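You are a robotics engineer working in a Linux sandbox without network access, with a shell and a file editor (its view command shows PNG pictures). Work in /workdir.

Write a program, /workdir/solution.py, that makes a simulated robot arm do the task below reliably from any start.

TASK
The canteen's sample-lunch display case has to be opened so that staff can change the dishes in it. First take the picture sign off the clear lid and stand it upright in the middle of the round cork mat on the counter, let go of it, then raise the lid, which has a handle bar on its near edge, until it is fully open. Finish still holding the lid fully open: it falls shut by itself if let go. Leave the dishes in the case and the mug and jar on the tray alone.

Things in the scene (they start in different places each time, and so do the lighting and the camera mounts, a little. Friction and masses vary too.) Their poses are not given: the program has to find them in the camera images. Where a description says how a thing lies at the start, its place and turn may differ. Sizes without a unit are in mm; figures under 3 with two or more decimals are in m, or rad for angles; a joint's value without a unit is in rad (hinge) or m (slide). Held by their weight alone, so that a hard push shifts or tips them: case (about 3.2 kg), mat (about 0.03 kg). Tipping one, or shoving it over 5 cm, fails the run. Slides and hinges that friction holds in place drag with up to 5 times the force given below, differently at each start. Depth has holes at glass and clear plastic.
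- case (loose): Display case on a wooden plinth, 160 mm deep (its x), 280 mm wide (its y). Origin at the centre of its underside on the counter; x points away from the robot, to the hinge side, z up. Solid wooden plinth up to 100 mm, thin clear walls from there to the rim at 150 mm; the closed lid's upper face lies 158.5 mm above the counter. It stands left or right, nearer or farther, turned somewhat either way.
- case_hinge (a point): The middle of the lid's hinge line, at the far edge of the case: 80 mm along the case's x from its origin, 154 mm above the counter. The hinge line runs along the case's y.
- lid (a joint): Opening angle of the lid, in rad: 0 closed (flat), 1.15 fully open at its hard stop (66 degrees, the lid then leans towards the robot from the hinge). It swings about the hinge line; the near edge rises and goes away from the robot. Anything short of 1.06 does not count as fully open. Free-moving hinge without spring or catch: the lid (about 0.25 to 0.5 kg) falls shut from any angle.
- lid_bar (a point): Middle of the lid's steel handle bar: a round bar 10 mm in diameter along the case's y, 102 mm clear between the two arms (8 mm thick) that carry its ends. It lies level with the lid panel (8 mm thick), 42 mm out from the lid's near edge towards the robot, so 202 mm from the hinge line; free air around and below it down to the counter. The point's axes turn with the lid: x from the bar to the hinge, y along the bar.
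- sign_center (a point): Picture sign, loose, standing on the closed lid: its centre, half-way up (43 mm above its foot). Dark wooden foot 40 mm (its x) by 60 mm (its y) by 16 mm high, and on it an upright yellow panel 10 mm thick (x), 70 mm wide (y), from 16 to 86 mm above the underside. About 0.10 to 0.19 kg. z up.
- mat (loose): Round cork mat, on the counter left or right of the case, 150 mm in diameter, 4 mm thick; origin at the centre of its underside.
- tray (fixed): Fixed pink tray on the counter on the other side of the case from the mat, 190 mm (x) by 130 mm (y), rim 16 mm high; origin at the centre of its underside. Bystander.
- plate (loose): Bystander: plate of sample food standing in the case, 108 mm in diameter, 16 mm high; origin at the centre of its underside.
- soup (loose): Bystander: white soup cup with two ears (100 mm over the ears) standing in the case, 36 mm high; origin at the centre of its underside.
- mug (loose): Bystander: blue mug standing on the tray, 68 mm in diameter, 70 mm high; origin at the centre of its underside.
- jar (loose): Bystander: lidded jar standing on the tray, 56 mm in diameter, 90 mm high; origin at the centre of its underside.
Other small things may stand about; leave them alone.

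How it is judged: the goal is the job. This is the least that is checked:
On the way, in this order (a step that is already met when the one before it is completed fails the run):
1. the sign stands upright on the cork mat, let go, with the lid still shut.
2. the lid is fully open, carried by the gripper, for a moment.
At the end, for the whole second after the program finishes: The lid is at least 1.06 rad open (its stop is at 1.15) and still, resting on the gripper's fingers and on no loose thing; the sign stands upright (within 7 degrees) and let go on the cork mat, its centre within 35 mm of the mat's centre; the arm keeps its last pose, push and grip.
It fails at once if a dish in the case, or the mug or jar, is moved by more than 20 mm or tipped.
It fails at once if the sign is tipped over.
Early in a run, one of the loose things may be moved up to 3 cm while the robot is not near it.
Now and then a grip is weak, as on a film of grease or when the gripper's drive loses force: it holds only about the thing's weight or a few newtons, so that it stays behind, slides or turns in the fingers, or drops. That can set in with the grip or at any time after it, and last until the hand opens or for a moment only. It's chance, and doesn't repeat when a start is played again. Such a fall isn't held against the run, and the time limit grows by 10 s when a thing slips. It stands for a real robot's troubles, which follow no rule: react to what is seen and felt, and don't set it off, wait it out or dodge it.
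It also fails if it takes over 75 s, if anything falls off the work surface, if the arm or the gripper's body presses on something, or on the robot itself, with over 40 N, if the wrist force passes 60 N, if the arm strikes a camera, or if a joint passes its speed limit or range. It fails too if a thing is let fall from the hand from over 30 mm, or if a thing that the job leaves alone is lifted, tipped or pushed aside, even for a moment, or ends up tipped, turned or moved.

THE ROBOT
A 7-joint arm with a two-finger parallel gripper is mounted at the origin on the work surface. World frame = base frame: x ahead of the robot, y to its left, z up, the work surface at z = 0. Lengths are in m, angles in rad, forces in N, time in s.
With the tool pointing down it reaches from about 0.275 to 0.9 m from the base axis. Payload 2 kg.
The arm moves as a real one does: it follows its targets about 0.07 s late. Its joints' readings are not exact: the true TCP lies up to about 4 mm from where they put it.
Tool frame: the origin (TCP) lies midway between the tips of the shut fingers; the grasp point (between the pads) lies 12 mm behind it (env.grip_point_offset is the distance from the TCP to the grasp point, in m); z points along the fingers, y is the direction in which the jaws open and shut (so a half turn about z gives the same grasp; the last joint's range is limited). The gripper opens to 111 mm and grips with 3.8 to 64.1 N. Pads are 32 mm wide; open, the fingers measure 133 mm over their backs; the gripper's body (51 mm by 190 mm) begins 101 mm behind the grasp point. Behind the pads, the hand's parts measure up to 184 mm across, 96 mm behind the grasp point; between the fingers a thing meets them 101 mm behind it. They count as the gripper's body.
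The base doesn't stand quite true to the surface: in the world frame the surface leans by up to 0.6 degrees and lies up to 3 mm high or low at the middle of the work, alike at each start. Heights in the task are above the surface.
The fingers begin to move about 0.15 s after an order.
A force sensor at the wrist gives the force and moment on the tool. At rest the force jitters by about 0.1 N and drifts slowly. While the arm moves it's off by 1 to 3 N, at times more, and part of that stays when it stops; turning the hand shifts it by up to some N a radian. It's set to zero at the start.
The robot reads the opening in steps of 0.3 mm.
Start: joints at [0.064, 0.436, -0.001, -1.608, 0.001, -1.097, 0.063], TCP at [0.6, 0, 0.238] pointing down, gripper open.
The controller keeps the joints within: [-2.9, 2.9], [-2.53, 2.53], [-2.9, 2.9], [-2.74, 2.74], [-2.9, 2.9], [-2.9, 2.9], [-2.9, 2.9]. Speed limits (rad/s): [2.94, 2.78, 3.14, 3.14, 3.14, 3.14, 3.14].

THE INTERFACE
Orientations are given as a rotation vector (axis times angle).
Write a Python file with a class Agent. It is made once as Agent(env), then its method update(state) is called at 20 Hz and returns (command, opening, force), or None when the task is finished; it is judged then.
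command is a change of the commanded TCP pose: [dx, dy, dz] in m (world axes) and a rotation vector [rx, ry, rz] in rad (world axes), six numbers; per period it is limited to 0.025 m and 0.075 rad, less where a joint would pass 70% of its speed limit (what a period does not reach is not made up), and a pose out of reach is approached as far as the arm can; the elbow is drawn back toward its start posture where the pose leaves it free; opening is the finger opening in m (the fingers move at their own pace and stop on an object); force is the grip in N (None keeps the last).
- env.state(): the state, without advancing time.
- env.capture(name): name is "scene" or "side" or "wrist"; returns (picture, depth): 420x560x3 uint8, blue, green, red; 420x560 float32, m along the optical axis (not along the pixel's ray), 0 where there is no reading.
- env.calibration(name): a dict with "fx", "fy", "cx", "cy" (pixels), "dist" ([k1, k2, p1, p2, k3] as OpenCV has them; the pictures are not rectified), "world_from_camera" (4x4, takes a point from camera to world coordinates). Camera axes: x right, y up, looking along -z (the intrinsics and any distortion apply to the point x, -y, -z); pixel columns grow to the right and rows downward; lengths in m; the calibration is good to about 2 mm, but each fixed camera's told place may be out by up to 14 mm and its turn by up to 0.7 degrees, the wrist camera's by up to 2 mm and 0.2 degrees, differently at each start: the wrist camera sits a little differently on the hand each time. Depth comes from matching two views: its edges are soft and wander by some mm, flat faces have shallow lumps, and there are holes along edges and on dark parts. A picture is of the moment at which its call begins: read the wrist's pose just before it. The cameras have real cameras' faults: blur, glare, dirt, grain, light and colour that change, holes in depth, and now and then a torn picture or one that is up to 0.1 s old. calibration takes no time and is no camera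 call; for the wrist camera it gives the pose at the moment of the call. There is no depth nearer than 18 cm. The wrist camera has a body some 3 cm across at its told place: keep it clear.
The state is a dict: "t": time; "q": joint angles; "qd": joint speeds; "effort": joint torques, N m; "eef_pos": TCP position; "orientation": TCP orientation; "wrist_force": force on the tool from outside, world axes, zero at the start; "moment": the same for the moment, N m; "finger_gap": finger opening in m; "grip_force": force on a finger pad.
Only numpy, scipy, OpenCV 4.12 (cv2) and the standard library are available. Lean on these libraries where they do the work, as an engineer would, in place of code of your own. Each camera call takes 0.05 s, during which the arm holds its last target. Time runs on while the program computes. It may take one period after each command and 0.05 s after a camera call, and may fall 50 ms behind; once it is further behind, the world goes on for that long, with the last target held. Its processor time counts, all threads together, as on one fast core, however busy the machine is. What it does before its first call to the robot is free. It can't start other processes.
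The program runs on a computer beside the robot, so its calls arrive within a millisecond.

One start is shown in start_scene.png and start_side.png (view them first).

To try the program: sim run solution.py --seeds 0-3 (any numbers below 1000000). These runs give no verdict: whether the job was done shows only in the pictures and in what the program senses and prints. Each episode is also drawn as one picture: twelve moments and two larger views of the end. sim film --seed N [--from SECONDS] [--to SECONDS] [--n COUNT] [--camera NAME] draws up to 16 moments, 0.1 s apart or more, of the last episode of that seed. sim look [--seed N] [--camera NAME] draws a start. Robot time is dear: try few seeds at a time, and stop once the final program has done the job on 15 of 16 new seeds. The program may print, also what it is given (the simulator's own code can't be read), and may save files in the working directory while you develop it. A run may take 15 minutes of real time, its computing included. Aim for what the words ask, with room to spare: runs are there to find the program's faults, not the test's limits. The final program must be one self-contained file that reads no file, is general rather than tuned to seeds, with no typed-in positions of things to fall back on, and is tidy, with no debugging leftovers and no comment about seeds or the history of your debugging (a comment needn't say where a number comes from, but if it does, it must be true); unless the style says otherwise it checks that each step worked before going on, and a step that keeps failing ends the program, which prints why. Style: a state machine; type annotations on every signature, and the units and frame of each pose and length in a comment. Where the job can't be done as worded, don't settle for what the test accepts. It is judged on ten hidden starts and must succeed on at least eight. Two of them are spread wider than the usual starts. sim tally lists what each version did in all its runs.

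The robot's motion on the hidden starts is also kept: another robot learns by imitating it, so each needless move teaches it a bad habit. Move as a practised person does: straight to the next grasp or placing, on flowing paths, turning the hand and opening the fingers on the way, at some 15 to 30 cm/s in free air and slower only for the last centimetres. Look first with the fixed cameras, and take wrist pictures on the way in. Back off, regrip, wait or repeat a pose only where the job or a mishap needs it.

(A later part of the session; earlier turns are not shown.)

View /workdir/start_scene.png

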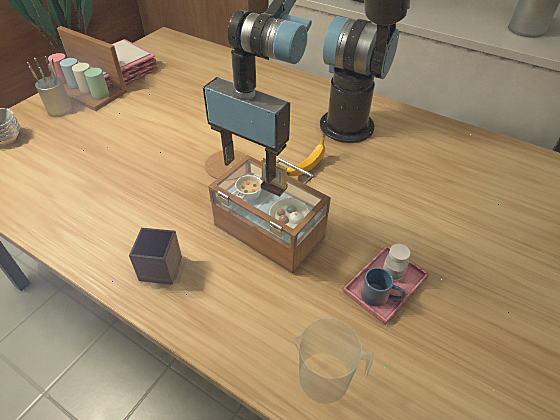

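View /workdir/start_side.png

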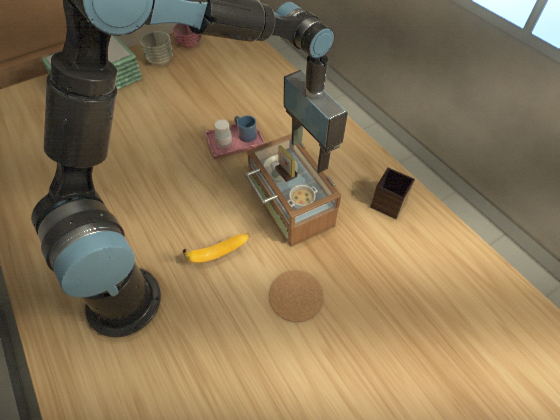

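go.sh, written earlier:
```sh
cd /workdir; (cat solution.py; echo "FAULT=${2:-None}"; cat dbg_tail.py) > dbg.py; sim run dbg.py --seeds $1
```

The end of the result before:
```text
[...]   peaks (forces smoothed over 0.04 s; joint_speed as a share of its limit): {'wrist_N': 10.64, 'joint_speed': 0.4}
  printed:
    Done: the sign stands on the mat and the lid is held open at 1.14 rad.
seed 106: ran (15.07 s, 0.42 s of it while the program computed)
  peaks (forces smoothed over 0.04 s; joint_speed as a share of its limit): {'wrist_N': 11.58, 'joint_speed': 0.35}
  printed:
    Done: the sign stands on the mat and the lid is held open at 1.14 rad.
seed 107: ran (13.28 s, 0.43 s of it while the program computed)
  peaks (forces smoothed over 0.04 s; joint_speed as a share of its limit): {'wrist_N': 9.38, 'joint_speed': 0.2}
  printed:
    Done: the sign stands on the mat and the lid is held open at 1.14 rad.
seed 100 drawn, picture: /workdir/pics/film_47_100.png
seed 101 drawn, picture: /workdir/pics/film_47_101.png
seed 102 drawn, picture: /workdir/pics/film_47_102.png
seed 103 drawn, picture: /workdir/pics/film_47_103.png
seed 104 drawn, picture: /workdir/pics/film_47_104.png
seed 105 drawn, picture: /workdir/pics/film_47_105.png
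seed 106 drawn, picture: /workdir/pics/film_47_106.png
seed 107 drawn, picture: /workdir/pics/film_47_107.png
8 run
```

```bash
cd /workdir; sim run solution.py --seeds 108-115; python3 - <<'E'
import cv2,numpy as np,glob
for name,r in (('a',range(100,108)),('b',range(108,116))):
    t=[]
    for k in r:
        im=cv2.imread(sorted(glob.glob(f'pics/film_*_{k}.png'))[-1])
        a=cv2.resize(im[:225,:300],(450,338)); b=cv2.resize(im[450:675,900:],(450,338))
        x=np.hstack([a[40:300,60:390],b[40:300,60:390]]); x=cv2.resize(x,(571,225))
        s=im[675:,600:]; 
        t.append(np.hstack([np.vstack([x[:,:285],x[:,286:]]),s]))
    cv2.imwrite(f'pics/end_{name}.png',np.vstack([np.hstack(t[i:i+2]) for i in range(0,8,2)]))
E
```

View /workdir/pics/end_a.png

View /workdir/pics/end_b.png

```text
seed 108: ran (13.88 s, 0.38 s of it while the program computed)
  peaks (forces smoothed over 0.04 s; joint_speed as a share of its limit): {'wrist_N': 10.91, 'joint_speed': 0.48}
  printed:
    Done: the sign stands on the mat and the lid is held open at 1.14 rad.
seed 109: ran (14.88 s, 0.68 s of it while the program computed)
  peaks (forces smoothed over 0.04 s; joint_speed as a share of its limit): {'wrist_N': 10.79, 'joint_speed': 0.38}
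  printed:
    Done: the sign stands on the mat and the lid is held open at 1.14 rad.
seed 110: ran (13.55 s, 0.4 s of it while the program computed)
  peaks (forces smoothed over 0.04 s; joint_speed as a share of its limit): {'wrist_N': 11.3, 'joint_speed': 0.26}
  printed:
    Done: the sign stands on the mat and the lid is held open at 1.14 rad.
seed 111: ran (13.77 s, 0.37 s of it while the program computed)
  peaks (forces smoothed over 0.04 s; joint_speed as a share of its limit): {'wrist_N': 12.24, 'joint_speed': 0.43}
  printed:
    Done: the sign stands on the mat and the lid is held open at 1.14 rad.
seed 112: ran (14.06 s, 0.36 s of it while the program computed)
  peaks (forces smoothed over 0.04 s; joint_speed as a share of its limit): {'wrist_N': 11.67, 'joint_speed': 0.39}
  printed:
    Done: the sign stands on the mat and the lid is held open at 1.14 rad.
seed 113: ran (13.72 s, 0.57 s of it while the program computed)
  peaks (forces smoothed over 0.04 s; joint_speed as a share of its limit): {'wrist_N': 11.9, 'joint_speed': 0.46}
  printed:
    Done: the sign stands on the mat and the lid is held open at 1.14 rad.
seed 114: ran (14.19 s, 0.54 s of it while the program computed)
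  peaks (forces smoothed over 0.04 s; joint_speed as a share of its limit): {'wrist_N': 10.56, 'joint_speed': 0.33}
  printed:
    Done: the sign stands on the mat and the lid is held open at 1.14 rad.
seed 115: ran (13.63 s, 0.63 s of it while the program computed)
  peaks (forces smoothed over 0.04 s; joint_speed as a share of its limit): {'wrist_N': 9.61, 'joint_speed': 0.46}
  printed:
    Done: the sign stands on the mat and the lid is held open at 1.15 rad.
seed 108 drawn, picture: /workdir/pics/film_55_108.png
seed 109 drawn, picture: /workdir/pics/film_55_109.png
seed 110 drawn, picture: /workdir/pics/film_55_110.png
seed 111 drawn, picture: /workdir/pics/film_55_111.png
seed 112 drawn, picture: /workdir/pics/film_55_112.png
seed 113 drawn, picture: /workdir/pics/film_55_113.png
seed 114 drawn, picture: /workdir/pics/film_55_114.png
seed 115 drawn, picture: /workdir/pics/film_55_115.png
8 run
```

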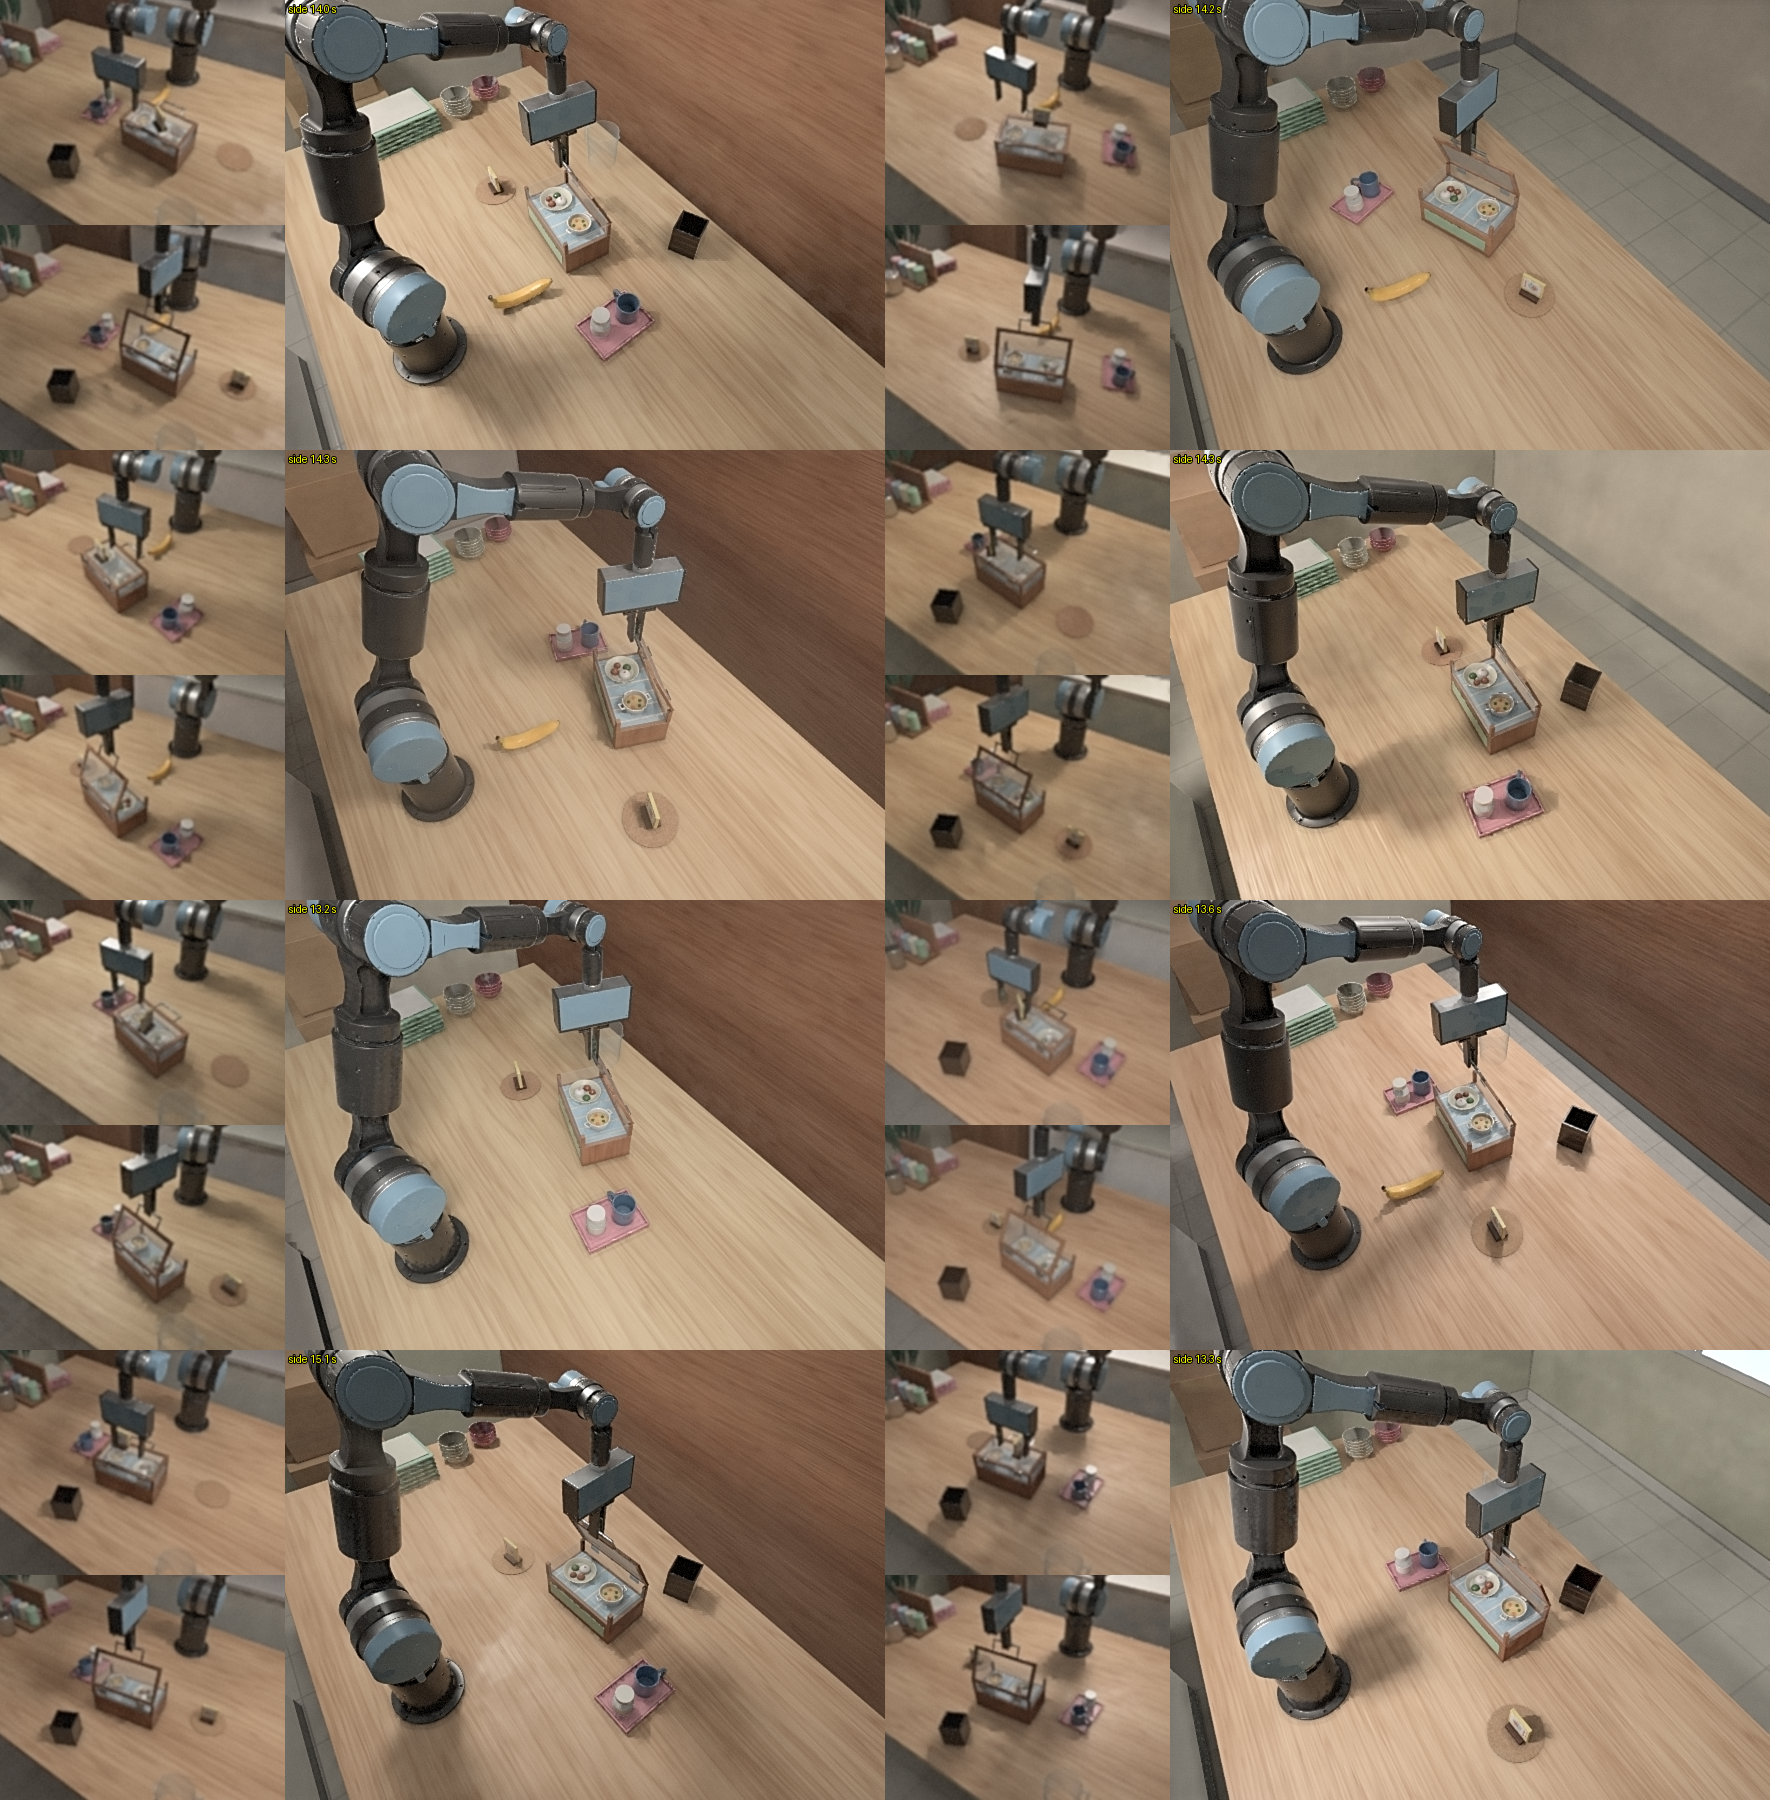

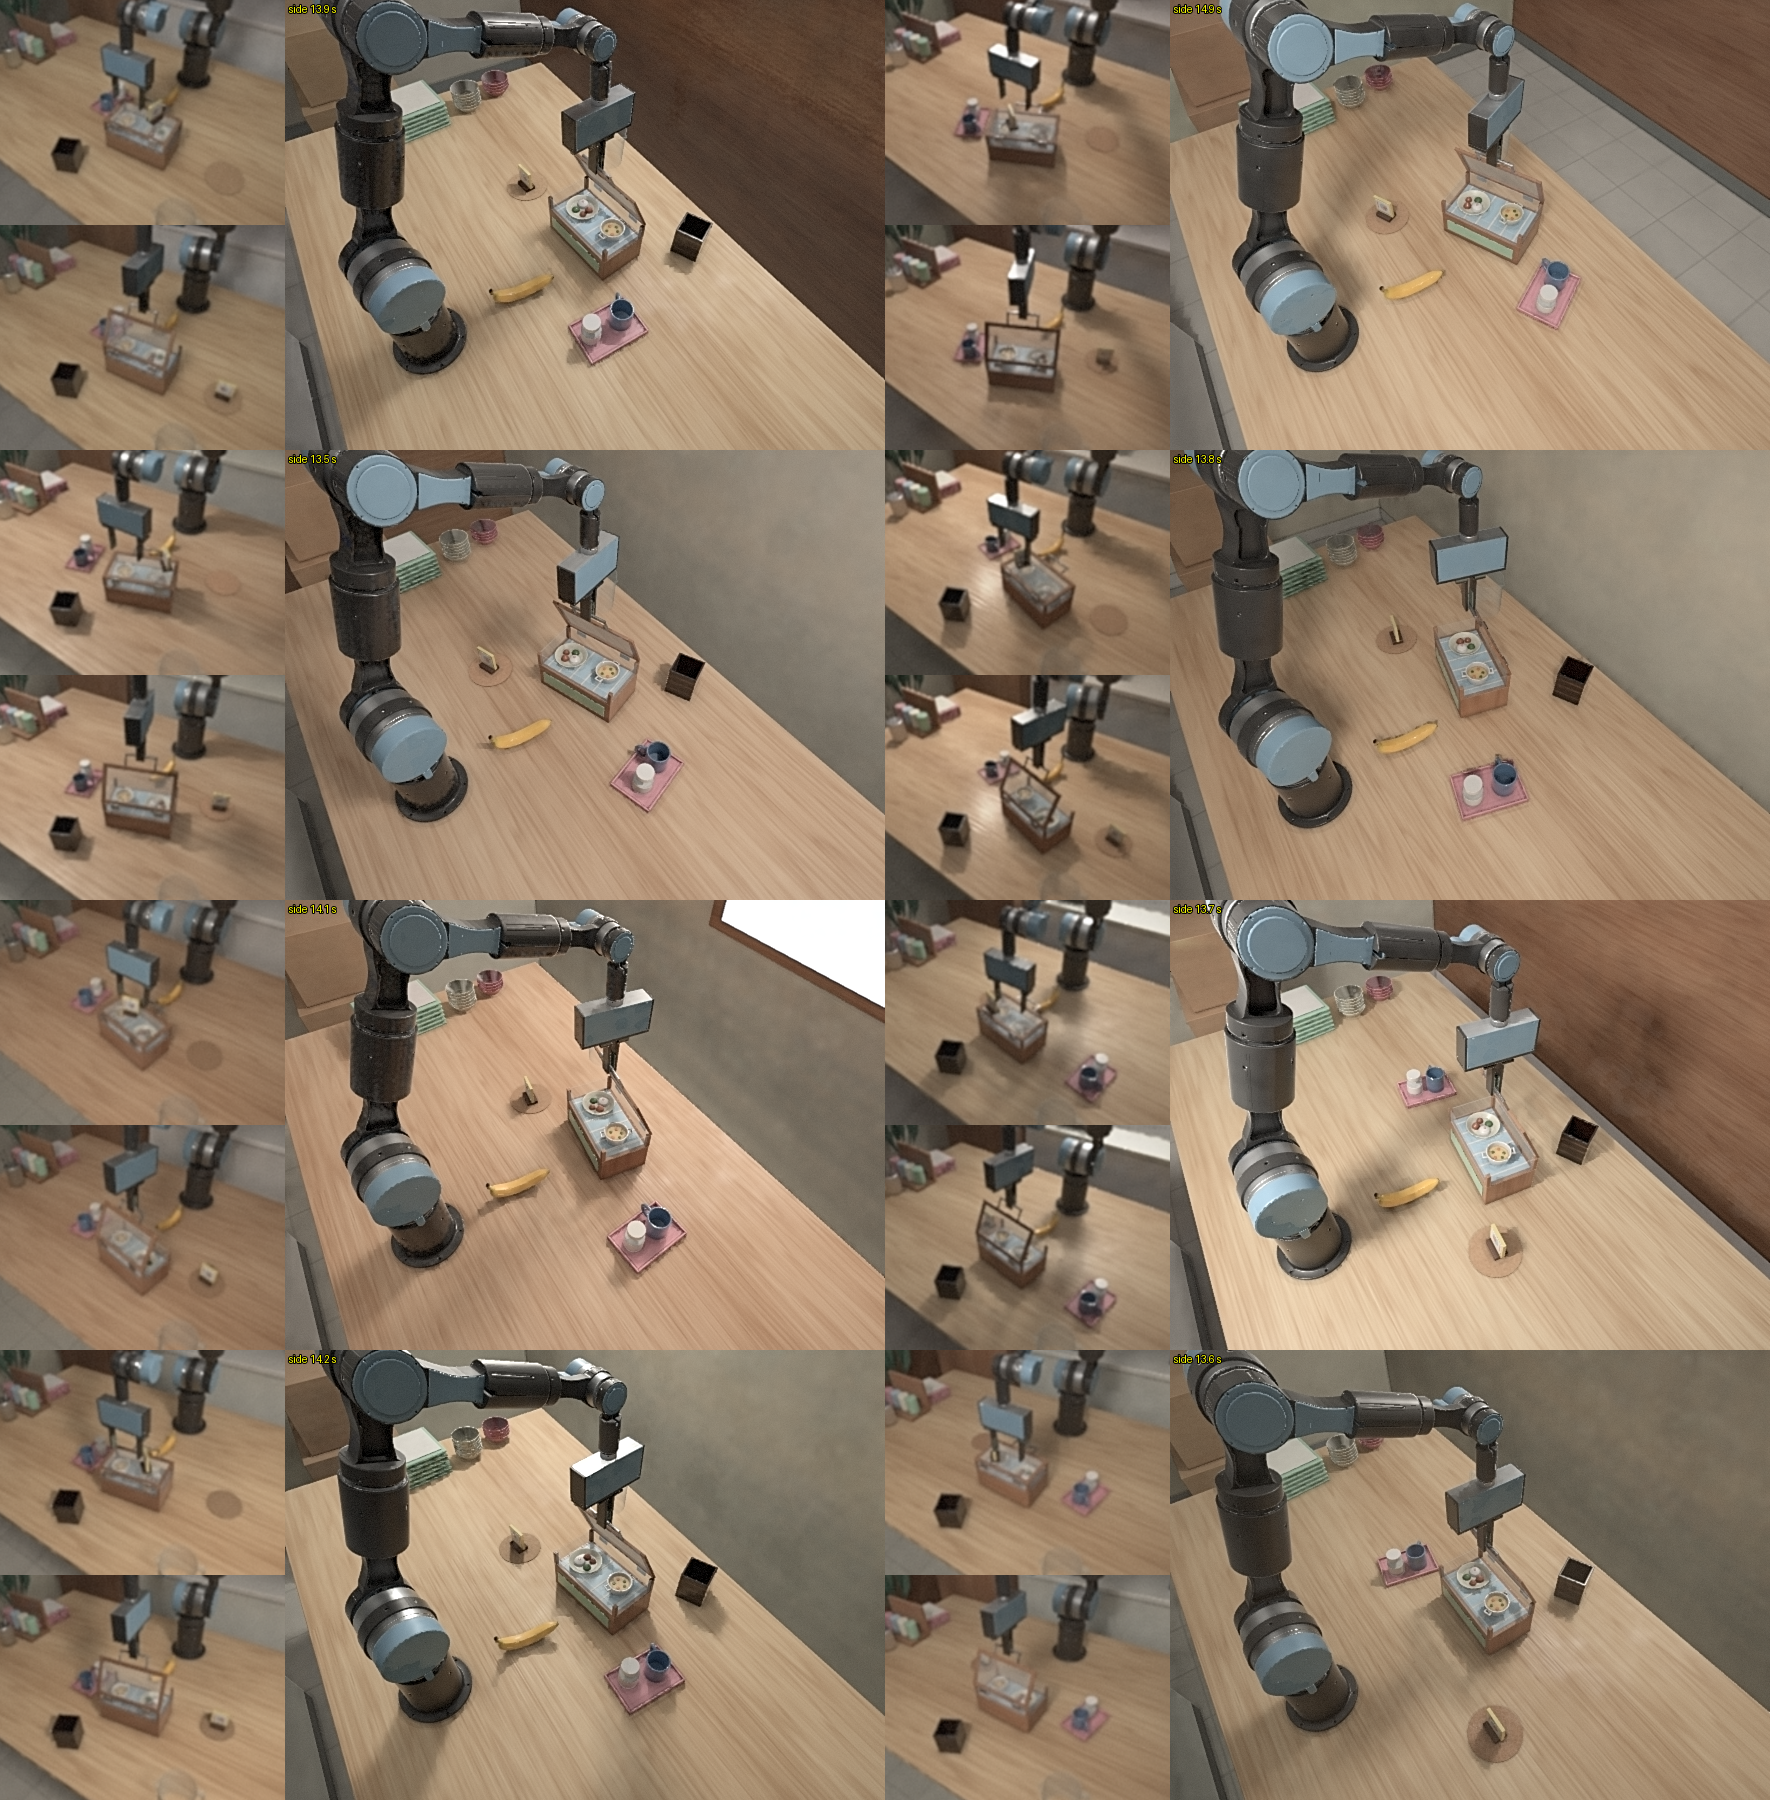

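```bash
cd /workdir; sim tally | tail -30; mkdir -p dev; mv data dbg.py dbg_tail.py go.sh grab.py off.py p1.py p2.py rep.py show.py summ.py util.py v2.py v3.py view.py wp.py v2_solution.txt dev/; rm -rf __pycache__; ls; python3 - <<'E'
import ast
t=ast.parse(open('/workdir/solution.py').read())
print('unannotated:',[f.name for f in ast.walk(t) if isinstance(f,ast.FunctionDef) and (f.returns is None or any(a.annotation is None and a.arg!='self' for a in f.args.args))])
E
grep -n -i -E "seed|debug|open\(" solution.py
```

View /workdir/pics/film_28_11.png

```text
versions 1-4: 21 runs
version 5, dbg.py: 1 runs, on seeds 8; peak wrist force 18 N, highest fall 1 mm, largest shift of a thing to be left alone 0 mm
version 6, dbg.py: 1 runs, on seeds 9; peak wrist force 3 N, highest fall 155 mm, largest shift of a thing to be left alone 0 mm
version 7, dbg.py: 1 runs, on seeds 10; peak wrist force 12 N, highest fall 0 mm, largest shift of a thing to be left alone 3 mm
version 8, dbg.py: 1 runs, on seeds 9; peak wrist force 11 N, highest fall 141 mm, largest shift of a thing to be left alone 2 mm
version 9, dbg.py: 3 runs, on seeds 11-13; peak wrist force 14 N, highest fall 142 mm, largest shift of a thing to be left alone 1 mm
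version 10, dbg.py: 4 runs, on seeds 14-17; peak wrist force 8 N, highest fall 156 mm, largest shift of a thing to be left alone 0 mm
version 11, dbg.py: 2 runs, on seeds 14,17; peak wrist force 24 N, highest fall 155 mm, largest shift of a thing to be left alone 0 mm
version 12, dbg.py: 1 runs, on seeds 18; peak wrist force 3 N, highest fall 106 mm, largest shift of a thing to be left alone 0 mm
version 13, dbg.py: 1 runs, on seeds 19; peak wrist force 12 N, highest fall 0 mm, largest shift of a thing to be left alone 0 mm
version 14, dbg.py: 2 runs, on seeds 16-17; peak wrist force 13 N, highest fall 155 mm, largest shift of a thing to be left alone 0 mm
version 15, dbg.py: 1 runs, on seeds 18; peak wrist force 14 N, highest fall 6 mm, largest shift of a thing to be left alone 0 mm
version 16, solution.py as it stands: 16 runs, on seeds 100-115; peak wrist force 12 N, highest fall 0 mm, largest shift of a thing to be left alone 1 mm
dev
pics
solution.py
start_scene.png
start_side.png
unannotated: []
```

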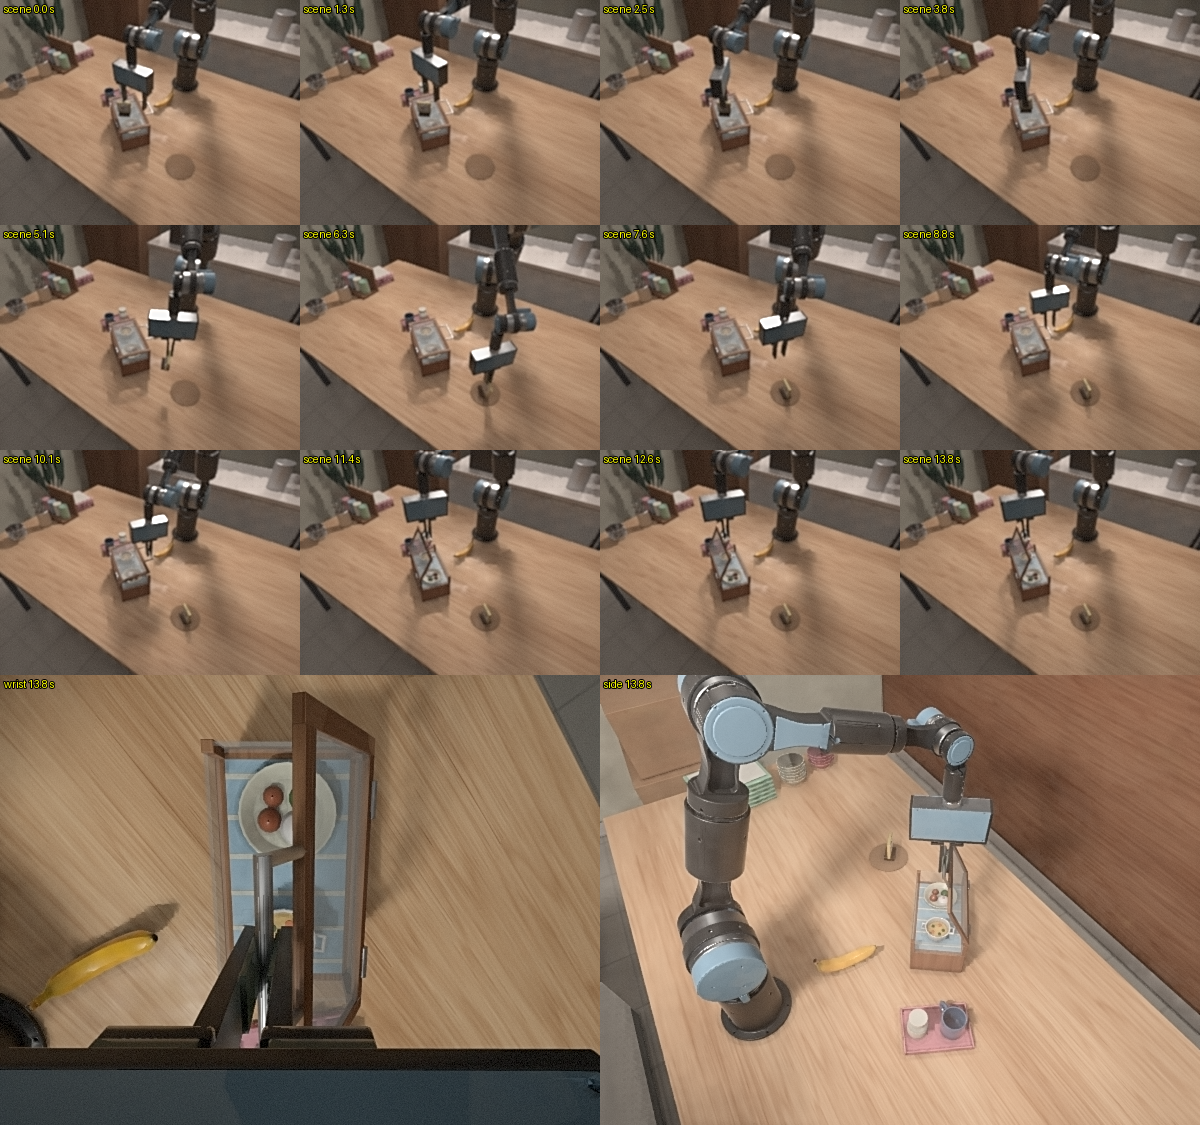

